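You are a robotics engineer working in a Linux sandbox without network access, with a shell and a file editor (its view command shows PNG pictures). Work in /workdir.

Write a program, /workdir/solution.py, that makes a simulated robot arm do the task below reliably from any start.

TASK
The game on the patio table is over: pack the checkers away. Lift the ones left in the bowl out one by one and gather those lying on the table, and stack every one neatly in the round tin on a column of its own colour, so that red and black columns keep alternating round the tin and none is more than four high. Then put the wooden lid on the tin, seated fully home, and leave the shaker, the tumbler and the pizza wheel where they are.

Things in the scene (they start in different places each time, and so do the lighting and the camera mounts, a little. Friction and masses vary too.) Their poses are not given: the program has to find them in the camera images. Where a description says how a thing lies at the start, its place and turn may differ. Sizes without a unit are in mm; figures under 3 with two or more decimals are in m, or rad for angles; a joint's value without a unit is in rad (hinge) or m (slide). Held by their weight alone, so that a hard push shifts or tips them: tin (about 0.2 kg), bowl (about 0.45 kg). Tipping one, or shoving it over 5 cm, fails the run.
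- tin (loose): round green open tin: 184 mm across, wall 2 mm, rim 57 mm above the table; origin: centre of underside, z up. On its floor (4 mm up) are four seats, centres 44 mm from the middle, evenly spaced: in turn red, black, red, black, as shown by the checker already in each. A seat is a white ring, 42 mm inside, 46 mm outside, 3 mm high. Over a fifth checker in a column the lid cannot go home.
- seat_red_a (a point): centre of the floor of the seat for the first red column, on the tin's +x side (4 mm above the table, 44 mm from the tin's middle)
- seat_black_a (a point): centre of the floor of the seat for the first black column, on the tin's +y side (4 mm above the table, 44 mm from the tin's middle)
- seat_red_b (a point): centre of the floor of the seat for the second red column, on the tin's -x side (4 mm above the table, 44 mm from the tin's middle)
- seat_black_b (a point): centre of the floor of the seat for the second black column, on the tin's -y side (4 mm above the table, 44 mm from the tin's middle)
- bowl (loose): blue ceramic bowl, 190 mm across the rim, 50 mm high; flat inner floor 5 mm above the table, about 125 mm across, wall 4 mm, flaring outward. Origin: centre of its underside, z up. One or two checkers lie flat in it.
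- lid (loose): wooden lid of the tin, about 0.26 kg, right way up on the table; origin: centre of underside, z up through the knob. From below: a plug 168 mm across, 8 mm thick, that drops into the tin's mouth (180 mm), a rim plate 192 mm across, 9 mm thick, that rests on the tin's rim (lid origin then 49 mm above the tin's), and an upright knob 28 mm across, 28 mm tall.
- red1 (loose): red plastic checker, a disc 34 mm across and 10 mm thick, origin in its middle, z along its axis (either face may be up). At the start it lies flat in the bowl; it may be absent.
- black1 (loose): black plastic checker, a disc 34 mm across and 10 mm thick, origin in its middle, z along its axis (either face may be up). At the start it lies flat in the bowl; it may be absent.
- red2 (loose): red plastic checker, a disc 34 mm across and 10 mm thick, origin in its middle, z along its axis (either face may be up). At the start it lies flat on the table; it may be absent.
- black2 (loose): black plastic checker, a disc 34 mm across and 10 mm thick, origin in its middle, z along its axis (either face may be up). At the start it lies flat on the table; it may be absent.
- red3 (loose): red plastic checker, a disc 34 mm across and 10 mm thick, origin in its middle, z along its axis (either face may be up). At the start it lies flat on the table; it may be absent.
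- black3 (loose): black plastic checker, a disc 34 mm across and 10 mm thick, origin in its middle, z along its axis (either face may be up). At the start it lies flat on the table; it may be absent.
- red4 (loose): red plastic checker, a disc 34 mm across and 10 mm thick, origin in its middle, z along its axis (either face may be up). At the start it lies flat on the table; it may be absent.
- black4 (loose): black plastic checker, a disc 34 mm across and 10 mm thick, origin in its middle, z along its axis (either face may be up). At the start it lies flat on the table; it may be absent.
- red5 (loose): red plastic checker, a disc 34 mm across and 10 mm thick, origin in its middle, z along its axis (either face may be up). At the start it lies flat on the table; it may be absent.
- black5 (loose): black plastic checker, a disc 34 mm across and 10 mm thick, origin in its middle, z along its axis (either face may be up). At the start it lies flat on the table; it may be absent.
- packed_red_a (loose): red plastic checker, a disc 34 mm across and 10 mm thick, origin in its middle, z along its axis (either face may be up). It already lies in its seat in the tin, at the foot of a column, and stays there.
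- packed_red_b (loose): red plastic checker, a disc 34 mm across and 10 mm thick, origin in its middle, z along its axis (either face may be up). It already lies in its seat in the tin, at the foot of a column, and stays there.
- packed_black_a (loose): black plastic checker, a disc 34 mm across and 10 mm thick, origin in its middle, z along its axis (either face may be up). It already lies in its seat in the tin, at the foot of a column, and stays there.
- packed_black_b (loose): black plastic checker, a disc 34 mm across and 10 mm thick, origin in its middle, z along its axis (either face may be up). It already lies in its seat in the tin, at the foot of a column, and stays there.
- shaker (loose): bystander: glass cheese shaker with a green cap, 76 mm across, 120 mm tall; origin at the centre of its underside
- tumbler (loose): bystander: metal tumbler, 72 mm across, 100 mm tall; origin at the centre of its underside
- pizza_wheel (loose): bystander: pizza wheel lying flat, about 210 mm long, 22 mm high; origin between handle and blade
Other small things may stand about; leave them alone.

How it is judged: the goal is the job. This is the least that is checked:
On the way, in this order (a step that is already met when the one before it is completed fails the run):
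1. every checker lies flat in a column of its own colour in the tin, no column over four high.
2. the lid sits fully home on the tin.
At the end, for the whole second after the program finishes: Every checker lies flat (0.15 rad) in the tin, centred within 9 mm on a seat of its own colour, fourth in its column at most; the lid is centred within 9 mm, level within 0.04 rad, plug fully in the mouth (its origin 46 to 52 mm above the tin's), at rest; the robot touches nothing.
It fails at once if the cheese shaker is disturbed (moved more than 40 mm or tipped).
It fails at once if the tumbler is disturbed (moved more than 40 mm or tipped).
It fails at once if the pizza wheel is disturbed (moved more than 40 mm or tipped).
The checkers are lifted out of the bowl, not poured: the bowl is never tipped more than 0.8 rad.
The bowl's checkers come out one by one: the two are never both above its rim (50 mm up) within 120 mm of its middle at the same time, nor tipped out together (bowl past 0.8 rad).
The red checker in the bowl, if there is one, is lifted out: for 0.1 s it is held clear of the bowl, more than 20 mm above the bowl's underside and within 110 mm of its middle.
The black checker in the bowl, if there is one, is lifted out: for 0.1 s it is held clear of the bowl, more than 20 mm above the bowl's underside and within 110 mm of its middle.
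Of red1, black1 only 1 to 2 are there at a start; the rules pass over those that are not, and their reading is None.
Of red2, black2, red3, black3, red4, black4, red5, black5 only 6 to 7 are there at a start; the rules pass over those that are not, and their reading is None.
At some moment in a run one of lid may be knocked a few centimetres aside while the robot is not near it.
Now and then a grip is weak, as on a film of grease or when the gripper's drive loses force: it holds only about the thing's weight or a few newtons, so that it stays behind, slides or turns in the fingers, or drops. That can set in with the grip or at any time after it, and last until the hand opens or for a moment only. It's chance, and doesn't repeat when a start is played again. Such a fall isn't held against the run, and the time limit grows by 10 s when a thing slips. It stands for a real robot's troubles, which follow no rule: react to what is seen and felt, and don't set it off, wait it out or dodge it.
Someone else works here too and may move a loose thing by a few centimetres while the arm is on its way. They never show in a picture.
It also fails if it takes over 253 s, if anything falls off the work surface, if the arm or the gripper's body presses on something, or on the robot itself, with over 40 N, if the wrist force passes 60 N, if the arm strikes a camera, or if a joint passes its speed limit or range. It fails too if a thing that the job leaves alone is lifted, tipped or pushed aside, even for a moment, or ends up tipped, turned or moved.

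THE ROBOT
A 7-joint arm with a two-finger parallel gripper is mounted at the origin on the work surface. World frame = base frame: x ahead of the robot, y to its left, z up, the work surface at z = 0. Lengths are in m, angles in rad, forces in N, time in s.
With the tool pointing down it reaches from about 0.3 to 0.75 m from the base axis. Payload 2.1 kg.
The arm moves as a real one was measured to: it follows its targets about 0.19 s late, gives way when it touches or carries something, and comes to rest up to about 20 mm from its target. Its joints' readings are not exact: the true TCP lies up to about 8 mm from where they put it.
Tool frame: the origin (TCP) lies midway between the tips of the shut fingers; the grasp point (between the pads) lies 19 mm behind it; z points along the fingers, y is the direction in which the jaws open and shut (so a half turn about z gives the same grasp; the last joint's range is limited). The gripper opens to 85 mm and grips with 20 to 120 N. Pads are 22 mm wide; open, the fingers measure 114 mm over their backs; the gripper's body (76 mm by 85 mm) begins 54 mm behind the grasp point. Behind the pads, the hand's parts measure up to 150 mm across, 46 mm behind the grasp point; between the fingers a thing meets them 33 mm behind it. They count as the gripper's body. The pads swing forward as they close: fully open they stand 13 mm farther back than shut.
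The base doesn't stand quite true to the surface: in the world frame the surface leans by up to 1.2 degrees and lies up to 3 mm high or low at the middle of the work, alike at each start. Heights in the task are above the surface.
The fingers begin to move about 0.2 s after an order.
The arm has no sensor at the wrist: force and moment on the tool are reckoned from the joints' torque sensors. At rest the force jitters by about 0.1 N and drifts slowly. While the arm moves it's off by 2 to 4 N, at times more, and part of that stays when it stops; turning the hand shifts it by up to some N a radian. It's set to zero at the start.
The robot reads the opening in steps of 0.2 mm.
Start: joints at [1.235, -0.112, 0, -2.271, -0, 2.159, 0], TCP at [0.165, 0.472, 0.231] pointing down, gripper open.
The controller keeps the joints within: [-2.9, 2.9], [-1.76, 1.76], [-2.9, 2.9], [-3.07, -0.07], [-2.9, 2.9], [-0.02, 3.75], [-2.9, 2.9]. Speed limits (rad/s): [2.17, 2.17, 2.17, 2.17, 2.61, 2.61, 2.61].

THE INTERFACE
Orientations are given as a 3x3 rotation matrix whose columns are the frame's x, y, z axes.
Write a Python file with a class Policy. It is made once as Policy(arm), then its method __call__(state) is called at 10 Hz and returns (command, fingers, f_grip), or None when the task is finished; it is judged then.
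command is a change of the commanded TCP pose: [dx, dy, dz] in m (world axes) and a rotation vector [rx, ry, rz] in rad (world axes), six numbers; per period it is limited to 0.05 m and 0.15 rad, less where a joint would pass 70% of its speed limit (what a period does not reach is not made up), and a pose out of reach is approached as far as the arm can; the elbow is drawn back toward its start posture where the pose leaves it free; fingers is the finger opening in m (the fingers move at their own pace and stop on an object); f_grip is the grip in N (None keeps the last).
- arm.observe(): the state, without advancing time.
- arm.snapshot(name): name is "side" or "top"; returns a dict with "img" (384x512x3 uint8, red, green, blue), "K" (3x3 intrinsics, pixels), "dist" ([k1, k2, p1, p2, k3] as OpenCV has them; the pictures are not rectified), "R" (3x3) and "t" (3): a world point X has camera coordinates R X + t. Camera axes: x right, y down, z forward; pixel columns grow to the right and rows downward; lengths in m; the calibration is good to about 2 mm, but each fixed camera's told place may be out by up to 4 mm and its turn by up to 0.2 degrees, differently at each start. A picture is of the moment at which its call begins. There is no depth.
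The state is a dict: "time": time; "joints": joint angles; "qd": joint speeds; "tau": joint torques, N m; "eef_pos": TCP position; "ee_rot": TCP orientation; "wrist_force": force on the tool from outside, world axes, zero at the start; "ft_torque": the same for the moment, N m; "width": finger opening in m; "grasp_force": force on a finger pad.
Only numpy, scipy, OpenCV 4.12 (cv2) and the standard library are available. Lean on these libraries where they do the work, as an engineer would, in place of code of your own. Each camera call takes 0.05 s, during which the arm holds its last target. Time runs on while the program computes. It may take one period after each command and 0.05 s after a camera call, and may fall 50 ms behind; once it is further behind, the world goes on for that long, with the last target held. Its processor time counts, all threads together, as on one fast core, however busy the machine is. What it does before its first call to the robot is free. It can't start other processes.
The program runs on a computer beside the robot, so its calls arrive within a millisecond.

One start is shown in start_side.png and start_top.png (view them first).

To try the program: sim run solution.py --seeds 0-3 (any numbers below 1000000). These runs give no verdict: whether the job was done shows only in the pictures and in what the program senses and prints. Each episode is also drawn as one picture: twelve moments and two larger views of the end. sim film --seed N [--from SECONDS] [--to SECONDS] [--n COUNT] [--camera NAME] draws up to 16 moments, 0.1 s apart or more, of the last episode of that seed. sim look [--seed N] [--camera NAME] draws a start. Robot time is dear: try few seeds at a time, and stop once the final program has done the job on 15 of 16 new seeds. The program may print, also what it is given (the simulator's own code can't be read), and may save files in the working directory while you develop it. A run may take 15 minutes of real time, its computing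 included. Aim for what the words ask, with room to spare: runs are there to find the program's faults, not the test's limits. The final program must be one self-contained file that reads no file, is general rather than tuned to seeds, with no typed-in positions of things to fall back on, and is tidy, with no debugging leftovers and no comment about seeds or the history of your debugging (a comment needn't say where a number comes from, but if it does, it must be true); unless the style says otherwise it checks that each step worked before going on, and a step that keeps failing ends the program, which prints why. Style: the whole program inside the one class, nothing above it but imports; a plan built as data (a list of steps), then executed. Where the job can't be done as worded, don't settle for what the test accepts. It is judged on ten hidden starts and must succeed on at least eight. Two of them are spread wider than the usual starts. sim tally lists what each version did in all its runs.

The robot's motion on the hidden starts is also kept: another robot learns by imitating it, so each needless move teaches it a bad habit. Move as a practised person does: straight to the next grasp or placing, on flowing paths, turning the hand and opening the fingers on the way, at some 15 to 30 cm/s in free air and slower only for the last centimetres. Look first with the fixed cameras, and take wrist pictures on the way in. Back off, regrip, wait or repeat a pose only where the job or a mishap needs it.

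View /workdir/start_side.png

View /workdir/start_top.png

```bash
cd /workdir; ls -la; sim --help; sim run --help; nproc; python3 -c "import cv2,scipy,numpy;print(cv2.__version__,scipy.__version__,numpy.__version__)"
```

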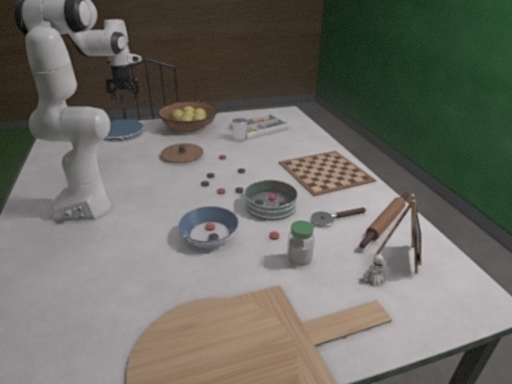

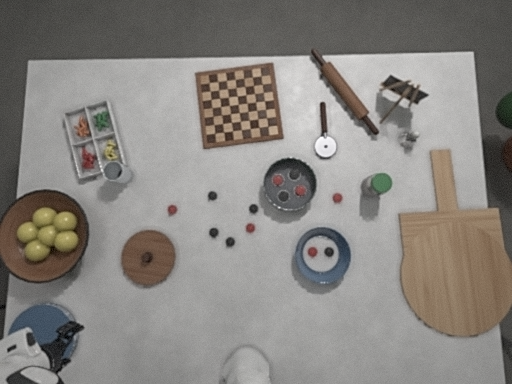

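```text
total 540
drwxr-xr-x  3 agent agent   4096 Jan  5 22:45 .
drwxr-xr-x 23 root  root    4096 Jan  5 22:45 ..
drwxr-xr-x  2 agent agent   4096 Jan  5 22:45 pics
-rw-r--r--  1 agent agent 247128 Jan  1  1970 start_side.png
-rw-r--r--  1 agent agent 289239 Jan  1  1970 start_top.png
usage: sim [-h] {run,look,film,tally} ...

positional arguments:
  {run,look,film,tally}

options:
  -h, --help            show this help message and exit
usage: sim run [-h] [--seeds SEEDS] [--film] program

positional arguments:
  program

options:
  -h, --help     show this help message and exit
  --seeds SEEDS
  --film
4
4.12.0 1.16.1 2.3.5
```

```bash
cd /workdir; sim look --help; sim film --help; sim tally; ls pics; mkdir -p dev data
cat > dev/grab.py <<'E'
import numpy as np, pickle, time, os
class Policy:
    def __init__(s, arm):
        s.arm=arm
    def __call__(s, st):
        d={n:[s.arm.snapshot(n) for _ in range(4)] for n in ('top','side')}
        d['st']=st
        k=len(os.listdir('/workdir/data'))
        fn='/workdir/data/g%d.pkl'%time.time_ns()
        pickle.dump(d,open(fn,'wb'))
        print(fn)
        np.set_printoptions(precision=4,suppress=True)
        for n in ('top','side'):
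            c=d[n][0]; print(n,c['K'].ravel(),c['dist'],c['R'].ravel(),-c['R'].T@c['t'])
        print(st)
        return None
E
sim run dev/grab.py --seeds 0-1; ls data pics
```

```text
usage: sim look [-h] [--seed SEED] [--camera CAMERA]

options:
  -h, --help       show this help message and exit
  --seed SEED
  --camera CAMERA
usage: sim film [-h] [--seed SEED] [--from START] [--to STOP] [--n N]
                [--camera CAMERA]

options:
  -h, --help       show this help message and exit
  --seed SEED
  --from START
  --to STOP
  --n N
  --camera CAMERA
no runs yet
seed 0: ran (1.7 s)
  peaks (forces smoothed over 0.04 s; joint_speed as a share of its limit): {'wrist_N': 0.05, 'joint_speed': 0.0}
  printed:
    /workdir/data/g1799214914362710076.pkl
    top [325.6125   0.     254.3248   0.     325.6125 190.5526   0.       0.
       1.    ] [0.0145 0.     0.     0.     0.    ] [ 0.0124 -0.9999  0.0066 -0.9895 -0.0132 -0.1436  0.1437 -0.0048 -0.9896] [ 0.4294 -0.0441  1.1813]
    side [383.0316   0.     255.769    0.     383.0316 185.7286   0.       0.
       1.    ] [-0.0933  0.      0.      0.      0.    ] [ 0.9455 -0.3256 -0.0102 -0.1759 -0.4839 -0.8572  0.2742  0.8123 -0.5148] [ 0.2044 -1.2197  0.7775]
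    {'time': 0.0, 'joints': array([ 1.235 , -0.108 ,  0.    , -2.2742, -0.    ,  2.1586,  0.    ]), 'qd': array([-0.0025, -0.0013, -0.002 , -0.0006,  0.0011,  0.0038,  0.0005]), 'tau': array([  0.0132, -26.7416,  -0.0917,  23.2795,   0.5822,   2.7136,
             0.0087]), 'eef_pos': array([0.1641, 0.4702, 0.228 ]), 'ee_rot': array([[ 0.3295,  0.9441, -0.0025],
           [ 0.9441, -0.3295, -0.0071],
           [-0.0075,  0.    , -1.    ]]), 'wrist_force': array([0., 0., 0.]), 'ft_torque': array([-0.0021, -0.0014, -0.0031]), 'grasp_force': 0.0, 'width': 0.085329}
seed 1: ran (1.7 s)
  peaks (forces smoothed over 0.04 s; joint_speed as a share of its limit): {'wrist_N': 0.05, 'joint_speed': 0.0}
  printed:
    /workdir/data/g1799214914244522061.pkl
    top [325.6125   0.     254.3248   0.     325.6125 190.5526   0.       0.
       1.    ] [0.0145 0.     0.     0.     0.    ] [ 0.0142 -0.9993  0.0339 -0.9889 -0.019  -0.1476  0.1481 -0.0314 -0.9885] [ 0.4312 -0.0242  1.1646]
    side [383.0316   0.     255.769    0.     383.0316 185.7286   0.       0.
       1.    ] [-0.0933  0.      0.      0.      0.    ] [ 0.9549 -0.297  -0.0051 -0.1547 -0.4828 -0.862   0.2535  0.8239 -0.5069] [ 0.2208 -1.2221  0.773 ]
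    {'time': 0.0, 'joints': array([ 1.235 , -0.108 ,  0.    , -2.2742,  0.    ,  2.1586, -0.    ]), 'qd': array([-0.0021, -0.0004,  0.0025,  0.0015,  0.0014,  0.002 ,  0.0012]), 'tau': array([  0.0138, -26.7367,  -0.0893,  23.2854,   0.5866,   2.7155,
             0.0086]), 'eef_pos': array([0.1641, 0.4702, 0.228 ]), 'ee_rot': array([[ 0.3295,  0.9441, -0.0025],
           [ 0.9441, -0.3295, -0.0071],
           [-0.0075, -0.    , -1.    ]]), 'wrist_force': array([0., 0., 0.]), 'ft_torque': array([ 0.0031, -0.0071,  0.0021]), 'grasp_force': 0.0, 'width': 0.085329}
2 run
data:
g1799214914244522061.pkl
g1799214914362710076.pkl

pics:
```

```bash
cd /workdir; rm data/*; sim run dev/grab.py --seeds 0-23 > dev/grab.log; python3 - <<'E'
import re,os
s=None
for l in open('/workdir/dev/grab.log'):
    m=re.match(r'seed (\d+)',l)
    if m: s=int(m[1])
    if '.pkl' in l: os.rename(l.strip(),'/workdir/data/s%d.pkl'%s)
import pickle,cv2,numpy as np
for n in('top','side'):
  for b in (0,12):
    ims=[pickle.load(open('/workdir/data/s%d.pkl'%s,'rb'))[n][0]['img'][...,::-1] for s in range(b,b+12)]
    cv2.imwrite('/workdir/dev/%s%d.png'%(n,b),np.vstack([np.hstack(ims[i:i+3]) for i in range(0,12,3)]))
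E
ls pics; sim tally
```

View /workdir/dev/top0.png

View /workdir/dev/top12.png

View /workdir/dev/side0.png

```text
version 1, dev/grab.py: 26 runs, on seeds 0-23; peak wrist force 0 N, highest fall 0 mm, largest shift of a thing to be left alone 0 mm
The program as it stands hasn't run.
```

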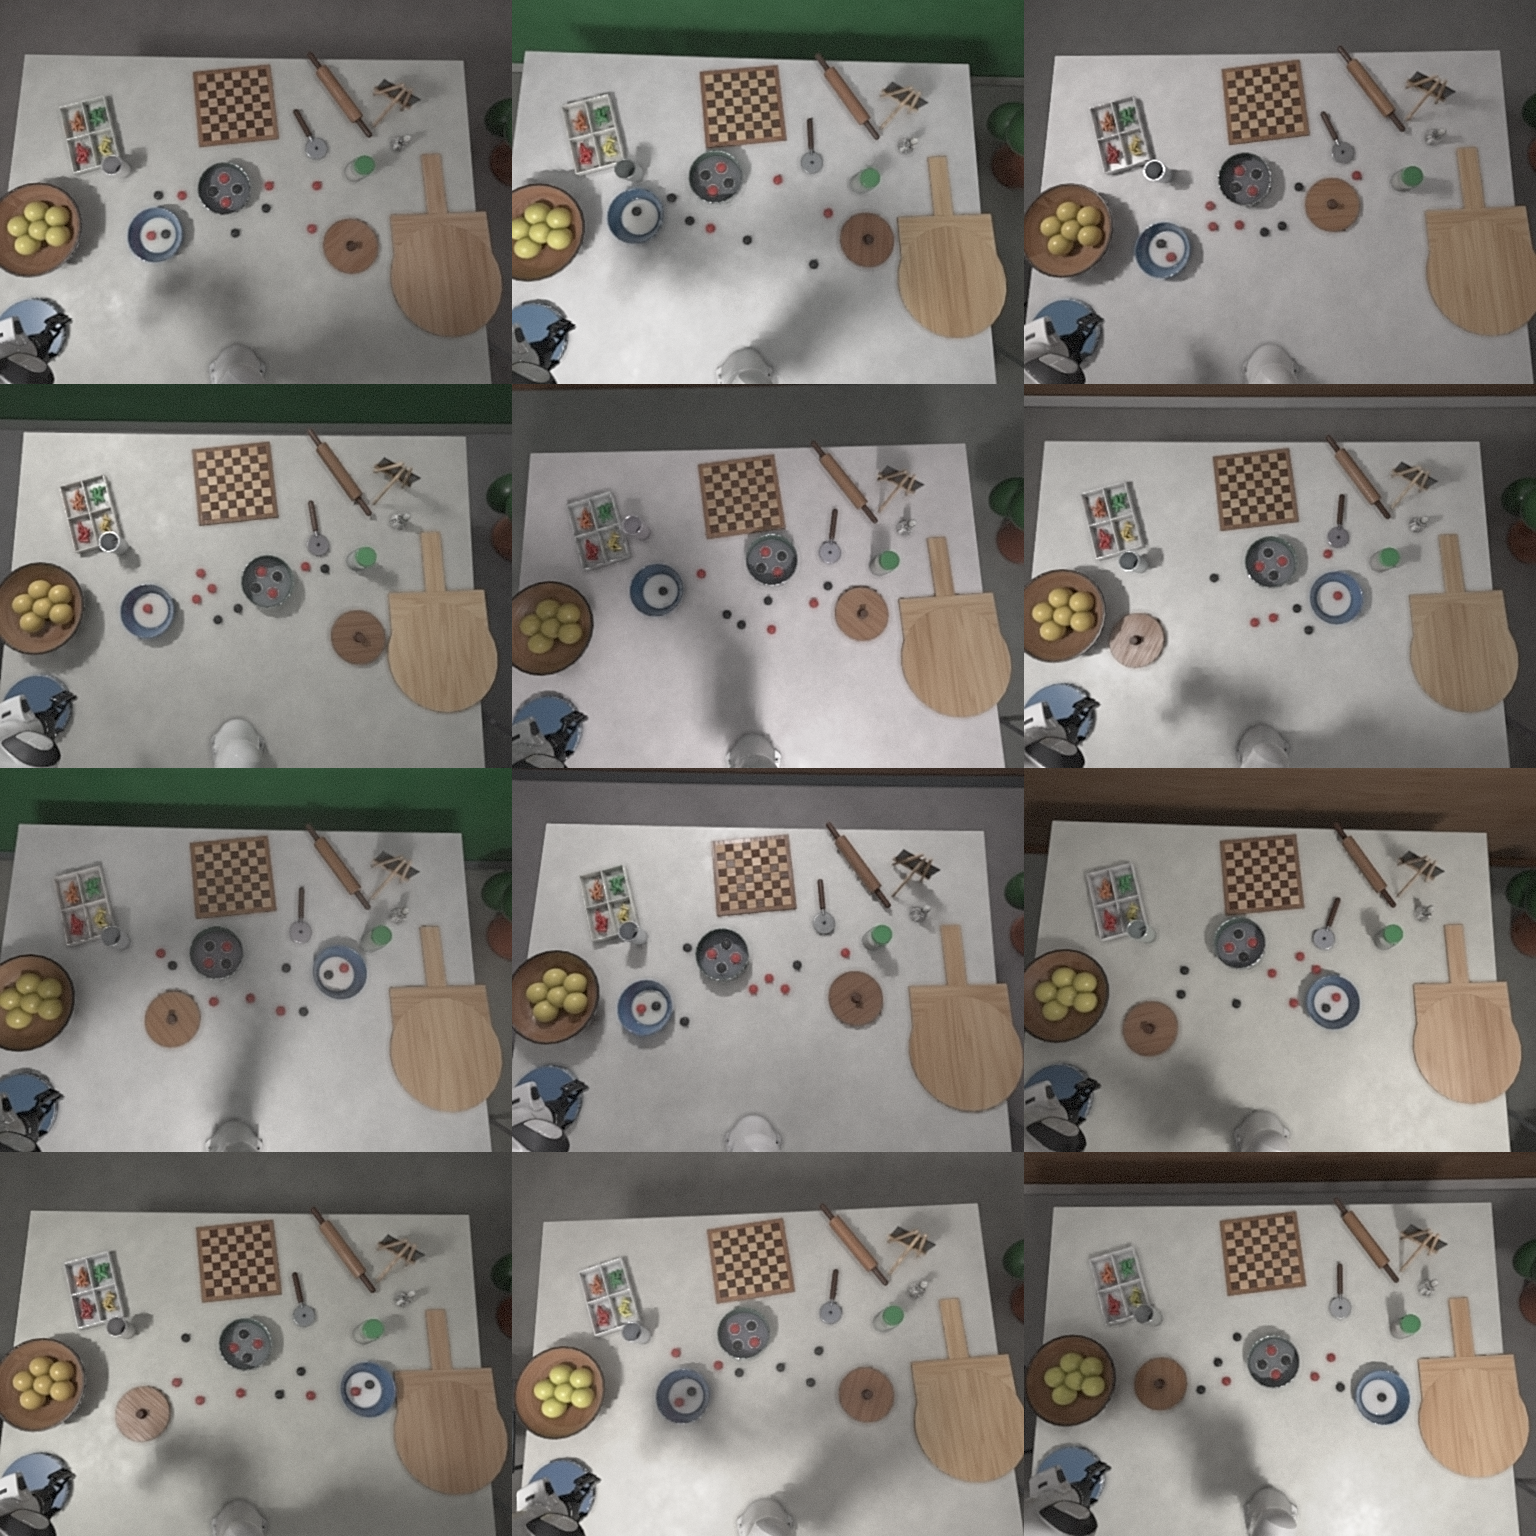

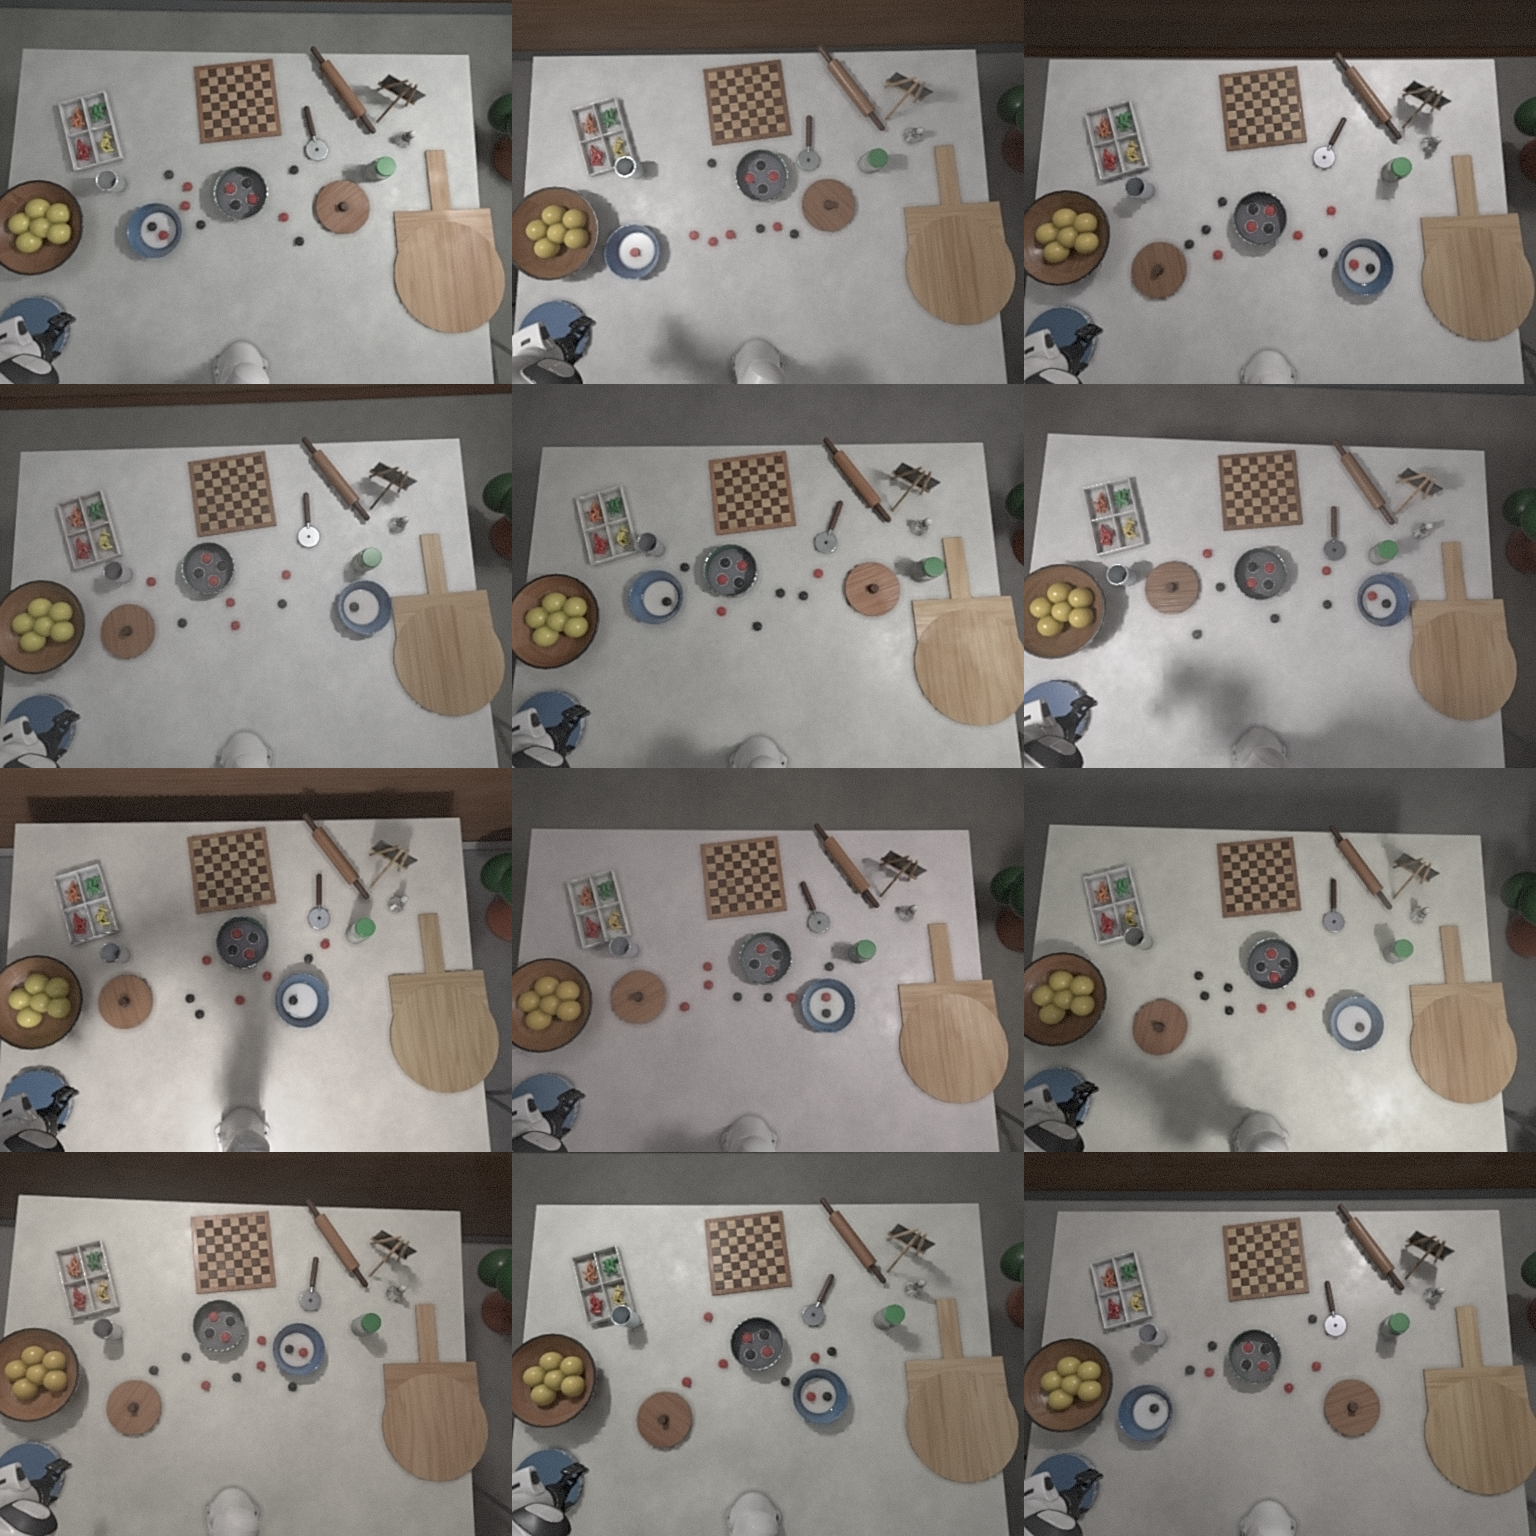

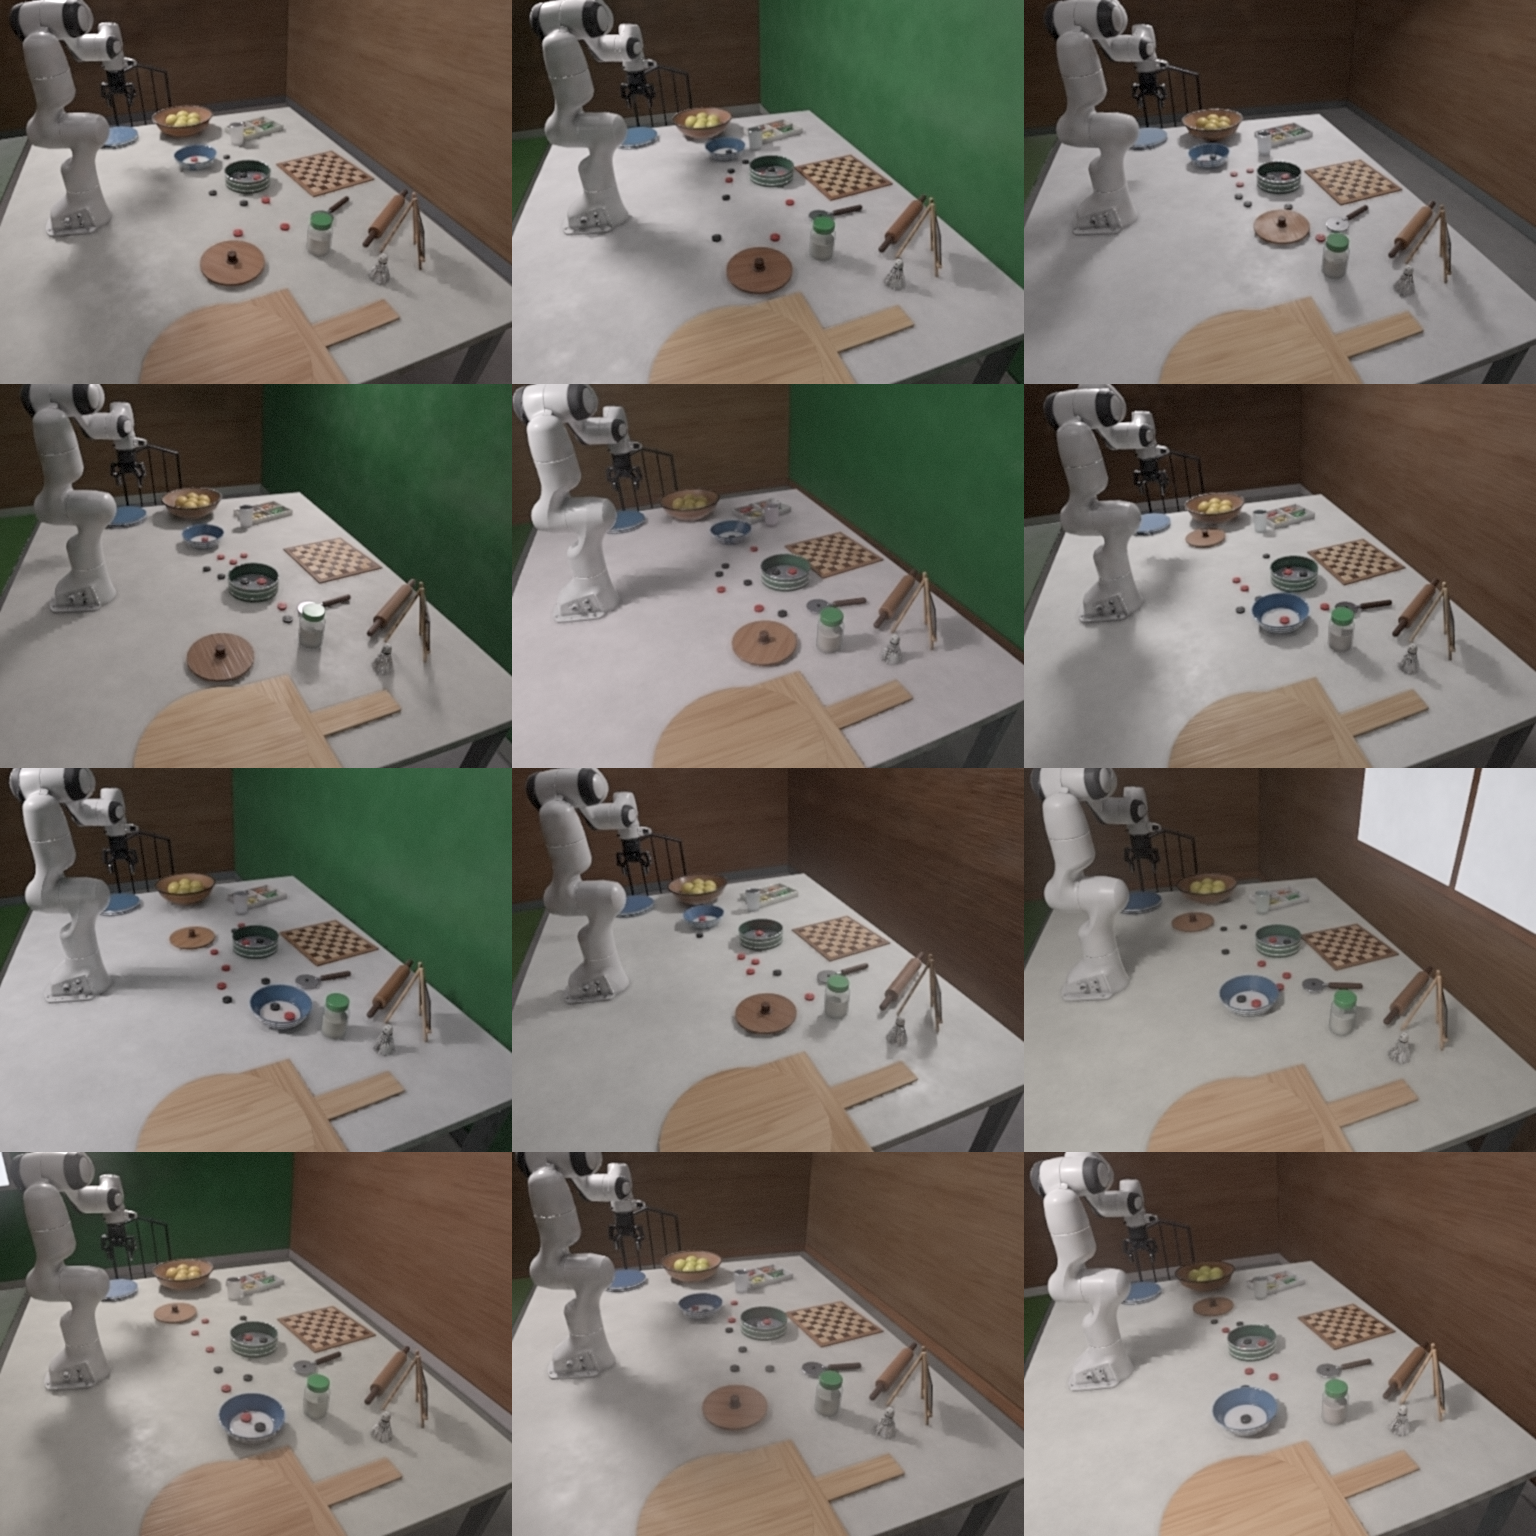

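```bash
cd /workdir; cat > dev/util.py <<'E'
import pickle,cv2,numpy as np
np.set_printoptions(precision=4,suppress=True,linewidth=160)
def load(s): return pickle.load(open('/workdir/data/s%d.pkl'%s,'rb'))
def proj(c,X):
    X=np.asarray(X,float); p=X@c['R'].T+c['t']; x=p[...,:2]/p[...,2:]; r=(x**2).sum(-1,keepdims=True)
    x=x*(1+c['dist'][0]*r); return x*[c['K'][0,0],c['K'][1,1]]+c['K'][:2,2]
def ortho(c,img,z,x0=0.2,x1=0.85,y0=-.6,y1=.55,res=.001):
    xs=np.arange(x1,x0,-res); ys=np.arange(y1,y0,-res)
    X=np.stack(np.broadcast_arrays(xs[:,None],ys[None],z),-1)
    u=proj(c,X).astype(np.float32)
    return cv2.remap(img,u[...,0],u[...,1],cv2.INTER_CUBIC)
E
cd dev; python3 - <<'E'
from util import *
o=[]
for s in (0,8,19):
    d=load(s); r=[]
    a=np.array([x['img'] for x in d['top']],float); print(a.std(0).mean())
    im=ortho(d['top'][0],d['top'][0]['img'],0.01,.3,.8,-.6,.5,.0007)
    o.append(im)
cv2.imwrite('v.png',np.vstack(o)[...,::-1])
E
```

View /workdir/dev/v.png

```text
2.4207170889957124
2.5203402340592587
2.3874720470338846
```

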